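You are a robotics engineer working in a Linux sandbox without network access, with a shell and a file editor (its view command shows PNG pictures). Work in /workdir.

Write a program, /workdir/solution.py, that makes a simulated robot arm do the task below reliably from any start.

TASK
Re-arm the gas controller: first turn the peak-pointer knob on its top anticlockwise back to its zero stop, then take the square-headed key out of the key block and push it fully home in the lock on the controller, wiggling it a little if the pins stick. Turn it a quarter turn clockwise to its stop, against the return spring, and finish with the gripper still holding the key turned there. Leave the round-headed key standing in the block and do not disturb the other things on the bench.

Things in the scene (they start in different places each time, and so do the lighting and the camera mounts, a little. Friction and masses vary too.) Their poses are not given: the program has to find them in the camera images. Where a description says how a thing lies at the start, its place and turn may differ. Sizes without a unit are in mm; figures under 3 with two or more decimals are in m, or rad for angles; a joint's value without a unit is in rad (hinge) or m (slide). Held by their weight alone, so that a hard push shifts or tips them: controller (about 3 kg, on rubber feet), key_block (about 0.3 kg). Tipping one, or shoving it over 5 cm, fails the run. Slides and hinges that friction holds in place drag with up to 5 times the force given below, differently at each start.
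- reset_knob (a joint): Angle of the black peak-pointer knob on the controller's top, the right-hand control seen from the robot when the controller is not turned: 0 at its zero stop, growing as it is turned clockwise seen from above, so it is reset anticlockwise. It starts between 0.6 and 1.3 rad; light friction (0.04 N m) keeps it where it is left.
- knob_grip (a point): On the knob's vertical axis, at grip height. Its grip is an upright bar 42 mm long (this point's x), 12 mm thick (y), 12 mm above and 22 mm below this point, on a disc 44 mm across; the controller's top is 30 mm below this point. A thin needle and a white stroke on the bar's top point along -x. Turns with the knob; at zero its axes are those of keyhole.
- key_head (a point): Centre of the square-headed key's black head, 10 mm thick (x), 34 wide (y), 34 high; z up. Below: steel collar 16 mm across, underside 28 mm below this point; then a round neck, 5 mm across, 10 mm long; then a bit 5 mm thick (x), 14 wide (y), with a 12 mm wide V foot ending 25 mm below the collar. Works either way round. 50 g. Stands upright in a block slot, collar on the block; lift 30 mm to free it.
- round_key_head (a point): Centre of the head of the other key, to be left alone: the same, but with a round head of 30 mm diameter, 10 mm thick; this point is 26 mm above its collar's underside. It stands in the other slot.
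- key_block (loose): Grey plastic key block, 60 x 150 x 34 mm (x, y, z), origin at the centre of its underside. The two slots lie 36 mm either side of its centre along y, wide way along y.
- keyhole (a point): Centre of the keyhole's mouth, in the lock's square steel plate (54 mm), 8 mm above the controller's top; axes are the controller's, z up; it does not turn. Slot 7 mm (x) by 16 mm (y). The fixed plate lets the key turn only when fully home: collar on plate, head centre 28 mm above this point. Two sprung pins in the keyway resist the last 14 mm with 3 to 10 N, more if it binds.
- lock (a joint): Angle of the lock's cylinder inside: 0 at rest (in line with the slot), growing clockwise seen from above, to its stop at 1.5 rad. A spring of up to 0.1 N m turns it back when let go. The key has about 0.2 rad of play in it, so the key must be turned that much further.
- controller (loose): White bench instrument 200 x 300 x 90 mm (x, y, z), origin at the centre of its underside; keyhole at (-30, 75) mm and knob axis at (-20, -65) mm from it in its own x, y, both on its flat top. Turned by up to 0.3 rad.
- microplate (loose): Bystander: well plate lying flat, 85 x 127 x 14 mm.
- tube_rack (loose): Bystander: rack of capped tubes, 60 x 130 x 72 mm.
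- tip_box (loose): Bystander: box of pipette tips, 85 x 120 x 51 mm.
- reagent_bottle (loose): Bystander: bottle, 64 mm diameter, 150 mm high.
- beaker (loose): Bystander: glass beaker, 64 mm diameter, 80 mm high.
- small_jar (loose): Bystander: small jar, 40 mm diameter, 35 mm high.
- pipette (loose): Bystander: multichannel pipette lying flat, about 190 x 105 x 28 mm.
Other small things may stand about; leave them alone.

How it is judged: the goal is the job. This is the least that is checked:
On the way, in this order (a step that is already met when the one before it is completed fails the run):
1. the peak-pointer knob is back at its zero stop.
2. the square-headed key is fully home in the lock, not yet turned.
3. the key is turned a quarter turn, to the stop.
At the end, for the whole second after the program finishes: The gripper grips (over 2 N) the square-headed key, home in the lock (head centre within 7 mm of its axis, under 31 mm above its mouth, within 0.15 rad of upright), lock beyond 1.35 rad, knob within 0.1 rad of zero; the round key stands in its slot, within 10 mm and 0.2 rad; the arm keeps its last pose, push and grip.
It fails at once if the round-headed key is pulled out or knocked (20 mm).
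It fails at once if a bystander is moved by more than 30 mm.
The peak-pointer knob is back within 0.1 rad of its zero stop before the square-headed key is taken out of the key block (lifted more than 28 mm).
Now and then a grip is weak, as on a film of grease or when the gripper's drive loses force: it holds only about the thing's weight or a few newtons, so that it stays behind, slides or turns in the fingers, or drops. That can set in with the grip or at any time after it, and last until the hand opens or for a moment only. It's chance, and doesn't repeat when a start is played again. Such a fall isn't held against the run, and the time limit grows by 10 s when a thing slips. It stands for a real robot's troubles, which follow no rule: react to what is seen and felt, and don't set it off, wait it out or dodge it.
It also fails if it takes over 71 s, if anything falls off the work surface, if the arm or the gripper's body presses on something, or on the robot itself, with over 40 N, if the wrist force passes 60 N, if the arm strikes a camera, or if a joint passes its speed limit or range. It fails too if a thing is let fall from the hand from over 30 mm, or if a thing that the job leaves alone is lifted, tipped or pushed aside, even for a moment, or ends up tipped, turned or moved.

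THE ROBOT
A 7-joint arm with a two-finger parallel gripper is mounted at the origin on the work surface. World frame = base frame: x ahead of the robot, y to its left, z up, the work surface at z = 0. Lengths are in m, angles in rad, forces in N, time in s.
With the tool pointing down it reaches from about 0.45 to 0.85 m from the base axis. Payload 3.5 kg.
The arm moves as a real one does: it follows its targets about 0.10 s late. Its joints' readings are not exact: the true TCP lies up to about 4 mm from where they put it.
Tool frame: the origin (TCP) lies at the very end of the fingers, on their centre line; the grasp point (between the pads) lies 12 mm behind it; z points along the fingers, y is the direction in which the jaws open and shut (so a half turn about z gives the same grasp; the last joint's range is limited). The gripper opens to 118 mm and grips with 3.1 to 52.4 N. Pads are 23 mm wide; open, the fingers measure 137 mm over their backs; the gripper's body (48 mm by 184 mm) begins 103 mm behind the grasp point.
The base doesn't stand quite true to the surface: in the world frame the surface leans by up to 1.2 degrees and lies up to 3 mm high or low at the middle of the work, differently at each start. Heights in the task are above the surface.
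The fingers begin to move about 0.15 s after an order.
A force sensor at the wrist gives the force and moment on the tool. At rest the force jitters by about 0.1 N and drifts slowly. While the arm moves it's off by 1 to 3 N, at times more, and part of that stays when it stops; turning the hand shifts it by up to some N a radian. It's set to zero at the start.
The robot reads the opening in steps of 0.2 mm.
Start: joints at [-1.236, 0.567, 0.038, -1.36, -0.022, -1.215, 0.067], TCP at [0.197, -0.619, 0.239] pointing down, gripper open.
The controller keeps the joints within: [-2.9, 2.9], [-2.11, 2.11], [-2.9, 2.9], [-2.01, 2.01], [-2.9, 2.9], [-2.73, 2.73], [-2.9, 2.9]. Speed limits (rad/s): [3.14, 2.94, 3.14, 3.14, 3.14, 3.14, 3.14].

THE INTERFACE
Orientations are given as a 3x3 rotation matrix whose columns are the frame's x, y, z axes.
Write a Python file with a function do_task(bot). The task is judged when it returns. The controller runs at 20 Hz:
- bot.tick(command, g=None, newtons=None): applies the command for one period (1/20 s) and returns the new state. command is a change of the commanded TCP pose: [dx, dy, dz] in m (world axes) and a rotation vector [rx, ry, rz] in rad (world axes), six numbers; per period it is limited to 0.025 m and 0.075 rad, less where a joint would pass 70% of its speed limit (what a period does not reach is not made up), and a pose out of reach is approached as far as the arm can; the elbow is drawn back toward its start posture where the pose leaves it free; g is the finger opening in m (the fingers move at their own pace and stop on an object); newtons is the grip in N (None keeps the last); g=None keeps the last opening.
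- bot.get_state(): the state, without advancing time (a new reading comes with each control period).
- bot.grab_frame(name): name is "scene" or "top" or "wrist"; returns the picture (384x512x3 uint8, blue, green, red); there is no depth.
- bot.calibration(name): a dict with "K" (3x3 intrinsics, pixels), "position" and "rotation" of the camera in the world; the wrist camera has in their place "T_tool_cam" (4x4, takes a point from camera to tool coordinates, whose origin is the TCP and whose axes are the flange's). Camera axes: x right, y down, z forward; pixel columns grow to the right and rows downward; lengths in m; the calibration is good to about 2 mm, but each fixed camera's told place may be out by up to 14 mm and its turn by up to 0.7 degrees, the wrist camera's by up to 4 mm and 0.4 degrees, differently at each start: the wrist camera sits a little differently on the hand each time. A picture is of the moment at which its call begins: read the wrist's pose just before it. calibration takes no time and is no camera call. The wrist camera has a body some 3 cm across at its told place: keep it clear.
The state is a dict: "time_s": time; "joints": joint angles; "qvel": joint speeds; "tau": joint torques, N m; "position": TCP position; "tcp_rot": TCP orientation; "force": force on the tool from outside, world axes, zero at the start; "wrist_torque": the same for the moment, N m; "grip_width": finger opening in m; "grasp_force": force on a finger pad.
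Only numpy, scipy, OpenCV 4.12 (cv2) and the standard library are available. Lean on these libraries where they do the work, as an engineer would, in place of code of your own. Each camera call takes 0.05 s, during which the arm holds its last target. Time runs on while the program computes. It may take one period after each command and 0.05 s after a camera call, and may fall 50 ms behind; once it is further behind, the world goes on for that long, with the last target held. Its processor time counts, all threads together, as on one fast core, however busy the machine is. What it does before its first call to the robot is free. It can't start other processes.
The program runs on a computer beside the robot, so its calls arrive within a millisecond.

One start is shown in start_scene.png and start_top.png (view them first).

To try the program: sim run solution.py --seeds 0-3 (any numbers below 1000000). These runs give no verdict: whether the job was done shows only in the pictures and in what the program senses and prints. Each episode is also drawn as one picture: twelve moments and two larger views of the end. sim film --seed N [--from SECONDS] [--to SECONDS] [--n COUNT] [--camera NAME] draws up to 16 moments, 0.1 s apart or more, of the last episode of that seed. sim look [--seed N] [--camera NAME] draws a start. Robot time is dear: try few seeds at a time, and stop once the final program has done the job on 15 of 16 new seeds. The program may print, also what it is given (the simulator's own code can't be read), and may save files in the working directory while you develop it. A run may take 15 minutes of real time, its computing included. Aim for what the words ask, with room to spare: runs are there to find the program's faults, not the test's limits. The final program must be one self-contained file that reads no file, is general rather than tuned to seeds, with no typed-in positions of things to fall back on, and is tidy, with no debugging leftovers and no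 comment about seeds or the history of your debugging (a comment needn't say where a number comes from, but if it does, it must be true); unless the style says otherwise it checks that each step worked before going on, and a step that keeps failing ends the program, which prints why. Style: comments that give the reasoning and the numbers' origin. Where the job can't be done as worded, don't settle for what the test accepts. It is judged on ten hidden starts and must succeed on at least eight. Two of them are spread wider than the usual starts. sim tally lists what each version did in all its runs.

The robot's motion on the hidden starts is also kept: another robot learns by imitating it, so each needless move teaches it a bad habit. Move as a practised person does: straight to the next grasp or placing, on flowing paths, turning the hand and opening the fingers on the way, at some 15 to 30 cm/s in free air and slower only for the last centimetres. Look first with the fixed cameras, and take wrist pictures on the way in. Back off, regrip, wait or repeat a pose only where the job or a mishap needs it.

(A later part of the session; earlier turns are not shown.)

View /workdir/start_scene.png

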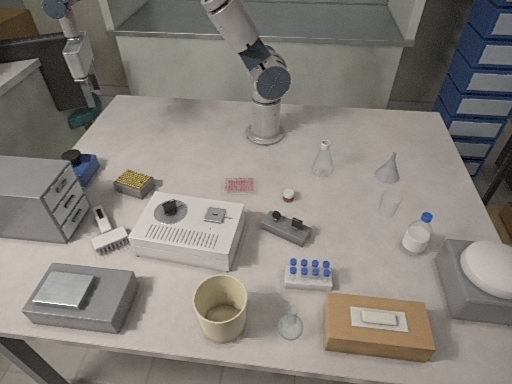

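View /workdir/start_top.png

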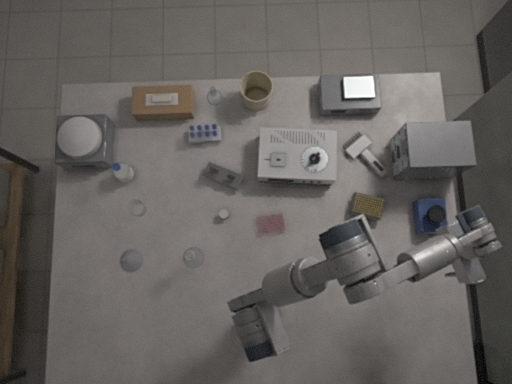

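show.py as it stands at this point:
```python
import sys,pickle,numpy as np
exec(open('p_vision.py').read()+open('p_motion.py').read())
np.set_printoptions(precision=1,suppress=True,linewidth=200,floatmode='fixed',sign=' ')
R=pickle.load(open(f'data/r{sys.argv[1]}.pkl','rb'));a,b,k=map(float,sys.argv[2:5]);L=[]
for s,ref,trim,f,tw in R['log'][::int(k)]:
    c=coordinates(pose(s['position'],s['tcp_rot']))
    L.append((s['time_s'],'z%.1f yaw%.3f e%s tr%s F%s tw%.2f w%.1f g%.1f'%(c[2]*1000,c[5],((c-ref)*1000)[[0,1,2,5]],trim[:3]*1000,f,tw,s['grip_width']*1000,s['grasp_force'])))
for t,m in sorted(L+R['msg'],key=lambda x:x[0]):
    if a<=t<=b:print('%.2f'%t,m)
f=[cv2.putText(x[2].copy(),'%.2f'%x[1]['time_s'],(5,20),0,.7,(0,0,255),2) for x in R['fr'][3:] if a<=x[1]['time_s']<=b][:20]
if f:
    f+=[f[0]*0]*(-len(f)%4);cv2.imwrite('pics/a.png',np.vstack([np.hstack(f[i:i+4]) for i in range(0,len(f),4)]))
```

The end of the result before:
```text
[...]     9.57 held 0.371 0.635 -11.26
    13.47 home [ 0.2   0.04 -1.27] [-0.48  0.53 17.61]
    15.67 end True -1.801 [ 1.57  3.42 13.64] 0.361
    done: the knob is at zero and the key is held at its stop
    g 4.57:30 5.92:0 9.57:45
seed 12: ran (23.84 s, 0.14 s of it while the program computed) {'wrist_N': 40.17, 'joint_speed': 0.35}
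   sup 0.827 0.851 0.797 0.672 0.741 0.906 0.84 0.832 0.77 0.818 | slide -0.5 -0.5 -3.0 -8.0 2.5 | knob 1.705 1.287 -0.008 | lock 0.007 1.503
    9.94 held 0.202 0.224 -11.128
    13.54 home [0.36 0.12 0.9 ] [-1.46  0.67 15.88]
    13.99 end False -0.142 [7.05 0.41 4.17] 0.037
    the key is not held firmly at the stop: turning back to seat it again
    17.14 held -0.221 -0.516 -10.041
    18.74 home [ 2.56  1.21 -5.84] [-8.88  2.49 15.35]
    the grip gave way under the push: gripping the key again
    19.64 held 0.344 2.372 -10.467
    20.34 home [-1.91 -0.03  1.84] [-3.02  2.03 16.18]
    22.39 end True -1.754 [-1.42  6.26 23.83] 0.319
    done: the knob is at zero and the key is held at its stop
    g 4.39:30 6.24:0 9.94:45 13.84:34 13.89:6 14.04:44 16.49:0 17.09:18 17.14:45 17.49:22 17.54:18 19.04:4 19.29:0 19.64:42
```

```bash
cd /workdir; OPENBLAS_NUM_THREADS=1 python3 t5.py 5 9 10 11 7; cp pics/a.png pics/b.png; python3 show.py 5 7.9 9.6 2;python3 show.py 5 11.8 13.4 2; python3 show.py 11 0 16 1000; cp pics/a.png pics/c.png;  python3 show.py 12 13.4 21 2
```

View /workdir/pics/b.png

View /workdir/pics/c.png

```text
5 [439.15 312.24  66.58] 0.73 0.66 t0.029 [0.18 0.96 0.52 0.58 0.55 0.34 0.94 0.21 0.69 0.29 0.34 1.74]
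5 [439.38 312.54  70.35] 0.62 0.55 t0.029 [ 2.1   1.99  2.78  9.27 16.2  10.32  1.7   2.68  2.03  3.12  2.89  4.14]
9 [566.79 251.58  60.89] 0.67 0.60 t0.029 [0.14 0.36 0.19 0.4  0.23 0.19 0.53 0.56 0.34 0.33 0.26 0.68]
9 [566.89 253.57  60.05] 0.55 0.44 t0.030 [0.85 0.57 0.12 1.18 0.79 1.33 0.44 1.62 0.59 0.33 0.74 2.11]
10 [506.89 324.57  65.93] 0.74 0.68 t0.028 [0.18 1.04 0.97 0.36 0.72 0.13 0.82 0.2  0.78 0.08 0.78 1.8 ]
10 [507.17 324.51  64.43] 0.67 0.66 t0.030 [0.63 1.46 0.58 0.62 1.79 0.21 0.29 0.56 1.24 0.28 0.3  0.71]
11 [464.94 268.12  58.21] 0.73 0.70 t0.029 [0.13 0.6  0.42 0.56 0.53 0.25 0.53 0.23 0.61 0.29 0.25 0.79]
11 [464.62 269.69  60.17] 0.52 0.49 t0.030 [0.9  2.14 0.83 2.84 4.29 3.88 3.95 4.2  2.85 1.37 7.31 4.39]
7 [457.06 280.98  70.34] 0.69 0.65 t0.030 [0.22 0.37 0.23 0.58 0.32 0.16 0.63 0.45 0.47 0.41 0.23 0.78]
7 [457.86 280.46  72.48] 0.58 0.37 t0.031 [13.14  2.56  0.29   nan 13.34 13.36  0.61 14.25  0.41  0.15  2.79 13.68]
7.94 z131.9 yaw1.702 e[-2.8  1.9 -0.1  5.4] tr[ 0.3 -0.0 -0.1] F[ 1.5 -0.0 -0.3] tw0.03 w44.1 g0.0
8.04 locate 0.035 0.579 [442.85 280.19  44.48  21.39  -6.23] 0.119
8.09 z122.9 yaw1.696 e[-1.1 -0.6 -0.3  1.7] tr[ 0.4 -0.1 -0.0] F[-0.1 -1.0  0.4] tw-0.01 w44.1 g0.0
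8.19 z120.4 yaw1.694 e[ 0.1 -0.2  0.0  1.6] tr[ 0.5  0.0 -0.0] F[-0.1 -0.9  1.1] tw0.01 w44.1 g0.0
8.29 z113.2 yaw1.691 e[ 2.7  1.2  1.6  0.1] tr[ 0.4  0.0 -0.0] F[ 0.1 -0.4  1.3] tw0.01 w44.1 g0.0
8.39 z100.5 yaw1.691 e[ 4.4  2.4  2.4  0.9] tr[-0.2 -0.3 -0.4] F[-0.2 -0.4 -0.1] tw0.01 w44.1 g0.0
8.49 z86.5 yaw1.691 e[ 2.2  0.9 -0.2  1.4] tr[-1.1 -0.9 -0.9] F[-0.5 -0.4  0.2] tw-0.00 w44.1 g0.0
8.59 z74.2 yaw1.689 e[ 0.4 -0.8 -0.8 -0.7] tr[-1.6 -1.1 -0.8] F[-0.1  0.4  0.3] tw0.01 w44.1 g0.0
8.69 z65.4 yaw1.689 e[-0.9 -1.3 -0.7 -1.2] tr[-1.6 -0.8 -0.6] F[ 0.1 -1.4 -0.6] tw0.00 w44.1 g0.0
8.79 z61.6 yaw1.689 e[-1.4 -1.2 -0.3 -0.9] tr[-1.3 -0.4 -0.4] F[-0.1 -0.7  0.5] tw-0.00 w44.1 g0.0
8.89 z61.0 yaw1.689 e[-2.0 -1.4 -0.2 -0.4] tr[-0.8 -0.0 -0.3] F[-0.4 -0.8  0.8] tw0.00 w44.1 g0.0
8.99 z61.1 yaw1.690 e[-2.7 -1.9 -0.1 -0.1] tr[-0.2  0.4 -0.3] F[-0.6 -1.0  1.0] tw0.01 w29.6 g0.0
9.09 z60.9 yaw1.690 e[-2.5 -1.9 -0.4  0.0] tr[ 0.2  0.7 -0.2] F[-1.8  1.8  2.2] tw0.10 w9.8 g44.8
9.09 held 1.615 2.652 -12.315
9.19 z61.0 yaw1.690 e[-1.2 -0.7 -0.2 -0.2] tr[ 0.9  1.2 -0.1] F[ 0.2 -0.3 -0.4] tw0.02 w9.8 g44.9
9.29 z62.3 yaw1.690 e[ 0.7  0.9 -0.1 -0.3] tr[ 1.1  1.3 -0.1] F[ 0.8  0.0 -0.5] tw0.00 w9.8 g44.9
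9.39 z67.7 yaw1.690 e[-0.1  0.4 -2.2 -0.2] tr[ 0.9  1.0  0.1] F[ 1.0  0.3 -2.6] tw0.00 w9.8 g44.9
9.49 z85.1 yaw1.690 e[-0.2  0.2 -1.7 -0.1] tr[ 1.0  1.0  0.8] F[ 0.6 -0.2 -1.2] tw0.02 w9.8 g44.9
9.59 z110.5 yaw1.690 e[ 0.5  0.5 -0.4 -0.1] tr[ 1.0  0.9  1.2] F[-0.4 -0.6  0.6] tw0.01 w9.8 g44.9
11.89 z148.1 yaw1.840 e[-0.5  0.5 -0.3  1.8] tr[-1.0  0.8 -1.3] F[-0.4 -0.7  0.5] tw-0.01 w9.8 g44.9
11.99 z145.6 yaw1.837 e[-0.5  0.5 -0.4 -1.6] tr[-0.8  0.6 -1.2] F[-0.0 -0.2  0.2] tw0.00 w9.8 g44.9
12.09 z141.8 yaw1.837 e[-0.6  0.3 -0.6 -1.4] tr[-0.7  0.5 -1.1] F[ 0.1 -0.0  0.3] tw0.00 w9.8 g44.9
12.19 z137.8 yaw1.838 e[-0.8  0.4 -0.7 -1.0] tr[-0.6  0.4 -1.0] F[-0.8  1.2  1.2] tw0.00 w9.8 g44.9
12.29 z133.6 yaw1.839 e[-0.8  0.6 -0.9 -0.0] tr[-0.6  0.4 -1.0] F[-1.0  1.9  0.6] tw0.00 w9.8 g44.9
12.39 z129.6 yaw1.839 e[-0.9  0.7 -0.8  0.2] tr[-0.6  0.4 -1.0] F[-0.7  2.0  1.1] tw0.00 w9.8 g44.9
12.49 z125.7 yaw1.839 e[-1.2  0.6 -0.8  0.3] tr[-0.6  0.4 -1.0] F[-2.3  2.9  2.4] tw0.02 w9.8 g44.9
12.59 z122.2 yaw1.839 e[-0.6  0.8 -0.5  0.3] tr[-0.6  0.5 -1.0] F[-1.9  4.2  6.3] tw0.00 w9.8 g44.9
12.69 z119.1 yaw1.839 e[-0.4  0.9 -0.5  0.5] tr[-0.6  0.6 -1.0] F[-1.1  4.3  2.2] tw0.01 w9.8 g44.9
12.79 z117.4 yaw1.839 e[-0.5  0.9 -0.2  0.8] tr[-0.6  0.7 -1.0] F[-1.1  7.4 33.0] tw-0.00 w9.8 g44.9
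12.79 home [-0.48  0.88  2.95] [-1.08  7.39 32.98]
12.89 z117.4 yaw1.839 e[-0.5  0.9  1.0  0.0] tr[-0.6  0.9 -0.2] F[-1.9  7.0 28.9] tw0.00 w9.8 g44.9
12.99 z117.5 yaw1.832 e[-0.5  0.9  1.1 -1.3] tr[-0.6  1.1  0.3] F[-0.5  4.9 18.0] tw0.03 w9.8 g44.9
13.09 z117.5 yaw1.795 e[-0.9  1.0  1.1 -6.8] tr[-0.6  1.2  0.4] F[  3.6   5.2  22.5] tw0.03 w9.8 g44.9
13.19 z117.5 yaw1.719 e[ -0.9   0.9   1.1 -10.0] tr[-0.6  1.3  0.7] F[  1.2   6.1  19.9] tw0.07 w9.8 g44.9
13.29 z117.5 yaw1.610 e[-0.6  1.0  1.1 -9.1] tr[-0.6  1.5  1.0] F[-0.2  7.3 19.9] tw0.08 w9.8 g44.9
13.39 z117.5 yaw1.488 e[-0.6  1.1  1.1 -6.8] tr[-0.6  1.7  1.2] F[  0.7   6.1  16.7] tw0.08 w9.8 g44.9
0.22 survey [0.93 0.61 0.56] 0.221
0.27 mount 0.938 [ 2.21 -1.46 -1.66  5.49 -0.38 -1.36]
0.32 z237.8 yaw-1.263 e[ 0.0  0.0  0.0 -0.0] tr[-0.0  0.0  0.0] F[ 0.1  0.1  0.1] tw-0.01 w117.9 g0.0
2.32 locate 0.045 0.486 [ 539.27 -111.81   90.89   11.61   -2.93] -0.206
2.77 locate 0.045 0.785 [ 537.6  -114.26   89.1    10.34   -0.59] -0.207
2.77 knob 0.654 96.684
3.52 locate 0.045 0.829 [ 537.71 -114.71   91.39    3.68   -8.77] -0.209
3.52 knob 0.644 102.997
6.02 locate 0.0 0.786 [ 537.75 -115.52   91.2     0.89  -12.18] -0.212
6.02 knob -0.006 59.359
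8.07 locate 0.035 0.523 [457.08 308.5   31.87   0.3  -12.41] -2.948
8.52 locate 0.035 0.738 [458.48 303.62  29.96   0.45 -10.99] -2.958
9.57 held 0.371 0.635 -11.26
11.37 slide -1.5 1.293
11.37 locate 0.0 0.536 [ 536.84 -115.98   88.88   -0.39  -13.  ] -0.223
11.77 slide -1.5 1.306
11.77 locate 0.0 0.796 [ 537.65 -114.88   89.6    -0.2   -12.67] -0.212
13.47 home [ 0.2   0.04 -1.27] [-0.48  0.53 17.61]
15.67 slide -2.0 1.182
15.67 locate 0.0 0.835 [ 537.12 -114.37   89.38    1.54  -13.14] -0.212
15.67 lock 1.507 69.061
15.67 end True -1.801 [ 1.57  3.42 13.64] 0.361
13.49 z118.8 yaw1.376 e[ 0.3  0.1  0.2  0.5] tr[-0.2  0.5 -0.6] F[ 0.0  0.2  8.1] tw0.01 w9.8 g44.9
13.54 home [0.36 0.12 0.9 ] [-1.46  0.67 15.88]
13.59 z118.6 yaw1.376 e[ 0.4  0.1  2.0  0.7] tr[-0.2  0.5 -0.6] F[-2.5  1.1 19.3] tw0.01 w9.8 g44.9
13.69 z118.6 yaw1.375 e[ 0.4  0.1  2.0  0.6] tr[-0.3  0.5 -0.3] F[-2.3  0.6 19.3] tw0.00 w9.8 g44.9
13.79 z118.6 yaw1.355 e[ 0.3  0.1  1.9 -3.8] tr[-0.3  0.5 -0.1] F[  0.1   0.8  21.8] tw0.04 w9.8 g44.9
13.89 z117.3 yaw1.299 e[-1.0 -0.3  0.6 -8.6] tr[-0.3  0.5 -0.1] F[ 1.9 -0.7  2.5] tw0.01 w10.2 g6.3
13.99 slide -3.0 0.661
13.99 locate 0.0 0.832 [592.39   7.6   93.78  -6.22 -25.79] -0.196
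13.99 lock 0.007 77.684
13.99 end False -0.142 [7.05 0.41 4.17] 0.037
14.04 z115.5 yaw1.223 e[-1.8 -1.5 -1.2  9.0] tr[-0.2  0.5 -0.4] F[ 4.8 -0.8  6.7] tw0.04 w10.0 g44.1
14.14 z115.5 yaw1.221 e[-1.8 -1.5 -1.2  5.1] tr[-0.1  0.5 -0.5] F[ 4.6 -1.5  6.3] tw0.04 w10.0 g44.1
14.24 z115.4 yaw1.245 e[-1.6 -1.3 -1.3  4.4] tr[ 0.0  0.5 -0.6] F[ 3.6 -2.6 11.3] tw-0.00 w9.8 g44.1
14.34 z115.0 yaw1.302 e[-0.5 -0.9 -1.7  0.9] tr[ 0.1  0.4 -0.6] F[-3.7 -3.0 26.6] tw-0.04 w9.8 g44.8
14.44 z115.1 yaw1.350 e[ 0.4 -0.2 -1.6 -6.9] tr[-0.0  0.4 -0.2] F[-4.6 -3.3 19.4] tw-0.05 w9.8 g44.8
14.54 z115.1 yaw1.368 e[ 0.3 -0.2 -1.5 -7.5] tr[-0.1  0.3 -0.2] F[-2.8 -2.7 15.4] tw-0.04 w9.8 g44.8
14.64 z115.1 yaw1.377 e[ 0.3 -0.3 -1.6  0.0] tr[-0.1  0.3 -0.5] F[-3.2 -1.6 20.1] tw-0.04 w9.8 g44.8
14.74 z115.1 yaw1.405 e[ 0.3 -0.3 -1.6 -0.3] tr[-0.2  0.3 -0.7] F[-2.4 -2.1 20.5] tw-0.05 w9.8 g44.8
14.84 z115.1 yaw1.426 e[ 0.2 -0.3 -1.6 -7.6] tr[-0.2  0.3 -0.8] F[-1.7 -2.7 19.7] tw-0.05 w9.8 g44.8
14.94 z115.1 yaw1.423 e[ 0.2 -0.3 -1.6 -9.4] tr[-0.2  0.3 -1.0] F[-1.6 -2.9 19.6] tw-0.01 w9.8 g44.8
15.04 z115.3 yaw1.372 e[-0.6 -0.3 -1.4 -3.0] tr[-0.2  0.3 -1.3] F[ 3.2 -1.1  4.3] tw0.01 w9.8 g44.8
15.14 z115.2 yaw1.330 e[-1.2 -0.7 -1.5 10.7] tr[-0.1  0.3 -2.1] F[  3.9   1.5  11.9] tw0.01 w9.8 g44.8
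15.24 z115.1 yaw1.330 e[-1.2 -0.7 -1.6 10.8] tr[-0.1  0.3 -2.5] F[  2.9   1.3  15.8] tw0.01 w9.8 g44.8
15.34 z114.9 yaw1.378 e[-0.6 -0.7 -1.8  2.7] tr[-0.0  0.3 -2.7] F[-5.3 -0.2 33.8] tw-0.05 w9.8 g44.8
15.44 z114.8 yaw1.421 e[  0.4  -0.5  -1.9 -11.2] tr[-0.2  0.3 -2.3] F[-8.7 -1.9 37.0] tw-0.08 w9.8 g45.0
15.54 z114.9 yaw1.421 e[  0.5  -0.4  -1.8 -10.8] tr[-0.5  0.3 -2.0] F[-8.9 -2.5 35.0] tw-0.04 w9.8 g45.0
15.64 z115.1 yaw1.372 e[-0.2 -0.4 -1.6 -3.0] tr[-0.7  0.3 -1.9] F[ 2.3 -0.8 14.7] tw0.02 w9.8 g44.9
15.74 z115.2 yaw1.330 e[-1.1 -0.6 -1.5 10.7] tr[-0.7  0.3 -2.4] F[  4.0   0.8  10.0] tw0.01 w9.8 g44.9
15.84 z115.1 yaw1.330 e[-1.1 -0.6 -1.6 10.7] tr[-0.6  0.3 -2.9] F[  2.3   0.8  15.0] tw0.00 w9.8 g44.9
15.94 z114.9 yaw1.378 e[-0.5 -0.6 -1.8  2.7] tr[-0.6  0.3 -3.1] F[-4.9 -0.9 33.4] tw-0.05 w9.8 g44.9
16.04 z114.8 yaw1.421 e[  0.5  -0.4  -1.9 -11.3] tr[-0.8  0.3 -2.7] F[-8.8 -2.4 40.4] tw-0.09 w9.8 g45.0
16.14 z114.9 yaw1.426 e[ 0.4 -0.4 -1.8 -7.6] tr[-1.0  0.2 -2.3] F[-6.2 -2.1 35.1] tw-0.08 w9.8 g45.0
16.24 z114.9 yaw1.406 e[ 0.4 -0.4 -1.8  0.5] tr[-1.2  0.2 -2.0] F[-4.0  0.1 30.1] tw0.02 w9.8 g44.9
16.34 z115.0 yaw1.385 e[-0.0 -0.5 -1.6  7.6] tr[-1.2  0.2 -1.5] F[  2.3   0.7  18.7] tw0.02 w9.8 g44.9
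16.44 z115.1 yaw1.380 e[-0.2 -0.5 -1.6  4.8] tr[-1.2  0.2 -0.8] F[  2.6   0.2  16.7] tw0.02 w9.8 g44.9
16.54 z114.8 yaw1.378 e[-0.6 -0.0 -1.9  2.6] tr[-1.1  0.3 -0.2] F[ 1.0  0.2 -0.3] tw-0.00 w20.8 g0.0
16.64 z114.7 yaw1.377 e[-1.4 -0.2 -2.0  1.4] tr[-0.9  0.3  0.4] F[ 0.7  0.3 -0.6] tw-0.00 w23.7 g0.0
16.74 z114.7 yaw1.376 e[-2.5 -0.4 -2.0  0.3] tr[-0.4  0.4  1.0] F[ 0.7 -0.2 -0.6] tw-0.00 w23.9 g0.0
16.84 z114.9 yaw1.375 e[-3.0 -0.1 -2.0  0.4] tr[ 0.4  0.5  1.6] F[ 0.7 -0.1 -0.5] tw-0.00 w24.1 g0.0
16.94 z116.2 yaw1.375 e[-2.5 -0.3 -0.7 -0.2] tr[ 1.3  0.5  2.1] F[ 0.6  0.1 -0.7] tw0.00 w24.1 g0.0
17.04 z118.2 yaw1.374 e[-0.2 -0.0  1.3 -0.5] tr[ 1.9  0.6  2.1] F[ 0.9 -0.6 -0.4] tw0.00 w19.0 g0.0
17.14 z118.9 yaw1.374 e[ 0.5  0.1  2.0 -0.5] tr[ 1.9  0.6  2.1] F[-1.5  0.6 -0.9] tw0.00 w9.8 g44.9
17.14 held -0.221 -0.516 -10.041
17.24 z119.0 yaw1.374 e[ 0.6  0.4  2.1 -1.1] tr[ 1.9  0.6  2.1] F[-0.4  0.2 -0.1] tw-0.01 w9.8 g44.9
17.34 z119.1 yaw1.374 e[ 0.7  0.4  2.2 -1.1] tr[ 1.9  0.6  2.1] F[-1.1 -0.5 -0.5] tw-0.00 w9.8 g44.9
17.44 z119.2 yaw1.374 e[ 0.7  0.4  2.3 -1.1] tr[ 1.9  0.6  2.1] F[-1.5 -0.9 -0.6] tw-0.01 w9.8 g44.9
17.54 z119.2 yaw1.374 e[ 0.7  0.5  2.7 -1.1] tr[ 1.9  0.6  2.1] F[-2.0  0.4 -0.1] tw-0.01 w10.0 g17.9
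17.64 z119.2 yaw1.374 e[ 0.7  0.5  3.4 -1.1] tr[ 1.9  0.6  2.1] F[-2.0  0.4 -0.1] tw-0.01 w10.0 g17.4
17.74 z119.2 yaw1.373 e[ 0.7  0.3  4.5 -2.2] tr[ 1.9  0.6  2.1] F[-2.0  0.6 -0.2] tw-0.01 w10.0 g17.4
17.84 z119.3 yaw1.372 e[ 1.6  0.2  5.8 -2.8] tr[ 1.8  0.6  2.1] F[-4.8  0.8  0.6] tw-0.00 w10.0 g17.4
17.94 z118.5 yaw1.372 e[ 2.0  0.3  6.3 -2.8] tr[ 1.7  0.6  2.1] F[-6.2  1.4  2.8] tw-0.01 w10.0 g17.4
18.04 z117.4 yaw1.372 e[ 2.3  0.5  6.5 -3.3] tr[ 1.5  0.6  2.1] F[-7.1  1.4  2.6] tw-0.02 w10.2 g17.4
18.14 z116.5 yaw1.371 e[ 2.7  0.8  6.9 -3.6] tr[ 1.3  0.6  2.1] F[-8.1  1.0  2.5] tw-0.01 w10.2 g17.4
18.24 z115.5 yaw1.372 e[ 2.8  1.4  7.1 -3.1] tr[ 1.1  0.6  2.1] F[-8.1  1.9  2.7] tw-0.02 w10.2 g17.4
18.34 z114.2 yaw1.372 e[ 2.6  1.6  7.1 -2.4] tr[ 0.8  0.6  2.1] F[-7.7  1.8  2.7] tw-0.02 w10.2 g17.4
18.44 z113.4 yaw1.372 e[ 2.6  1.6  7.4 -2.4] tr[ 0.6  0.6  2.1] F[-8.5  2.4  8.4] tw-0.02 w10.2 g18.2
18.54 z113.2 yaw1.372 e[ 2.6  1.5  7.9 -2.7] tr[ 0.3  0.6  2.1] F[-9.3  2.5 11.5] tw-0.01 w10.2 g17.8
18.64 z113.1 yaw1.372 e[ 2.6  1.5  8.1 -2.6] tr[ 0.0  0.6  2.2] F[-9.3  2.3 13.8] tw-0.01 w10.2 g17.7
18.74 z113.0 yaw1.372 e[ 2.6  1.4  8.1 -2.5] tr[-0.3  0.6  2.2] F[-8.9  2.5 15.3] tw-0.02 w10.2 g17.6
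18.74 home [ 2.56  1.21 -5.84] [-8.88  2.49 15.35]
18.84 slide -8.0 0.628
18.84 locate 0.0 0.77 [592.42   7.57  93.64  -6.51 -26.29] -0.196
18.89 z112.9 yaw1.372 e[ 2.5  1.4  8.0 -2.4] tr[-0.5  0.7  2.6] F[-8.6  2.5 16.7] tw-0.02 w10.2 g17.5
18.99 z112.9 yaw1.373 e[ 2.5  1.4  8.0 -2.3] tr[-0.8  0.7  3.3] F[-8.0  2.6 16.2] tw-0.02 w10.2 g17.4
19.09 z113.2 yaw1.372 e[ 5.3  1.1  8.3 -3.2] tr[-1.4  0.5  3.1] F[ 1.3 -0.3 -0.8] tw-0.00 w21.0 g3.4
19.19 z113.2 yaw1.371 e[ 5.4  0.8  8.1 -3.7] tr[-2.3  0.2  2.2] F[ 1.4  0.9 -1.1] tw-0.00 w23.7 g3.3
19.29 z113.9 yaw1.372 e[ 5.3  0.8  5.3 -3.2] tr[-3.2 -0.1  1.3] F[ 0.7  0.8 -8.4] tw0.01 w23.9 g0.0
19.39 z117.8 yaw1.373 e[ 1.8  0.7  2.5 -1.9] tr[-4.1 -0.3  0.4] F[-0.0  0.2 -7.6] tw0.01 w24.1 g0.0
19.49 z120.7 yaw1.374 e[-0.7  0.6  1.9 -0.8] tr[-4.4 -0.5 -0.2] F[-0.4  0.8 -7.7] tw-0.00 w24.1 g0.0
19.59 z120.4 yaw1.375 e[-2.5  0.4  1.4 -0.2] tr[-4.0 -0.7 -0.8] F[-0.4  0.6 -8.2] tw0.00 w19.0 g0.0
19.64 held 0.344 2.372 -10.467
19.69 z120.6 yaw1.377 e[-2.3 -0.3  1.6  1.9] tr[-4.0 -0.7 -0.8] F[ 0.5  2.0  4.2] tw0.02 w10.0 g44.2
19.79 z120.6 yaw1.377 e[-2.3 -0.3  1.6  1.9] tr[-4.0 -0.7 -0.8] F[ 0.2  1.5  3.7] tw0.02 w10.0 g44.2
19.89 z120.6 yaw1.377 e[-2.3 -0.3  1.6  1.9] tr[-4.0 -0.7 -0.8] F[ 0.3  1.6  3.7] tw0.01 w10.0 g44.2
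19.99 z120.6 yaw1.377 e[-2.3 -0.3  1.7  2.3] tr[-4.0 -0.7 -0.8] F[ 0.1  1.5  3.7] tw0.02 w10.0 g44.2
20.09 z120.6 yaw1.377 e[-2.3 -0.3  2.3  2.4] tr[-4.0 -0.7 -0.8] F[ 0.1  1.5  3.7] tw0.02 w10.0 g44.2
20.19 z120.6 yaw1.377 e[-2.3 -0.3  3.2  2.5] tr[-4.0 -0.7 -0.8] F[ 0.1  1.6  3.8] tw0.02 w10.0 g44.2
20.29 z120.5 yaw1.378 e[-2.1 -0.3  4.4  2.6] tr[-4.0 -0.7 -0.8] F[-1.7  1.4  5.4] tw0.01 w10.0 g44.1
20.34 home [-1.91 -0.03  1.84] [-3.02  2.03 16.18]
20.39 z119.8 yaw1.377 e[-1.7 -0.5  5.6  2.3] tr[-4.1 -0.7 -0.8] F[-4.3  4.6 23.0] tw0.02 w9.8 g44.6
20.49 z119.8 yaw1.377 e[-1.7 -0.5  5.5  3.0] tr[-4.2 -0.6 -0.3] F[-3.7  4.4 25.4] tw0.02 w9.8 g44.7
20.59 z119.9 yaw1.360 e[-1.8 -0.9  5.6  1.3] tr[-4.2 -0.4  0.1] F[-2.1  5.2 19.1] tw0.05 w9.8 g44.7
20.69 z119.7 yaw1.305 e[-2.2 -1.7  5.5 -2.0] tr[-4.2 -0.3  0.4] F[  1.2   3.9  26.8] tw0.09 w9.8 g44.7
20.79 z119.7 yaw1.210 e[-2.3 -1.7  5.5 -3.5] tr[-4.2 -0.3  0.8] F[  0.5   4.0  22.5] tw0.11 w9.8 g44.7
20.89 z119.7 yaw1.093 e[-2.0 -1.6  5.4 -1.2] tr[-4.2 -0.2  1.2] F[-2.5  4.7 22.1] tw0.11 w9.8 g44.7
20.99 z119.7 yaw0.969 e[-2.2 -1.4  5.4 -0.0] tr[-4.2 -0.0  1.5] F[-1.1  5.2 20.6] tw0.12 w9.8 g44.7
```

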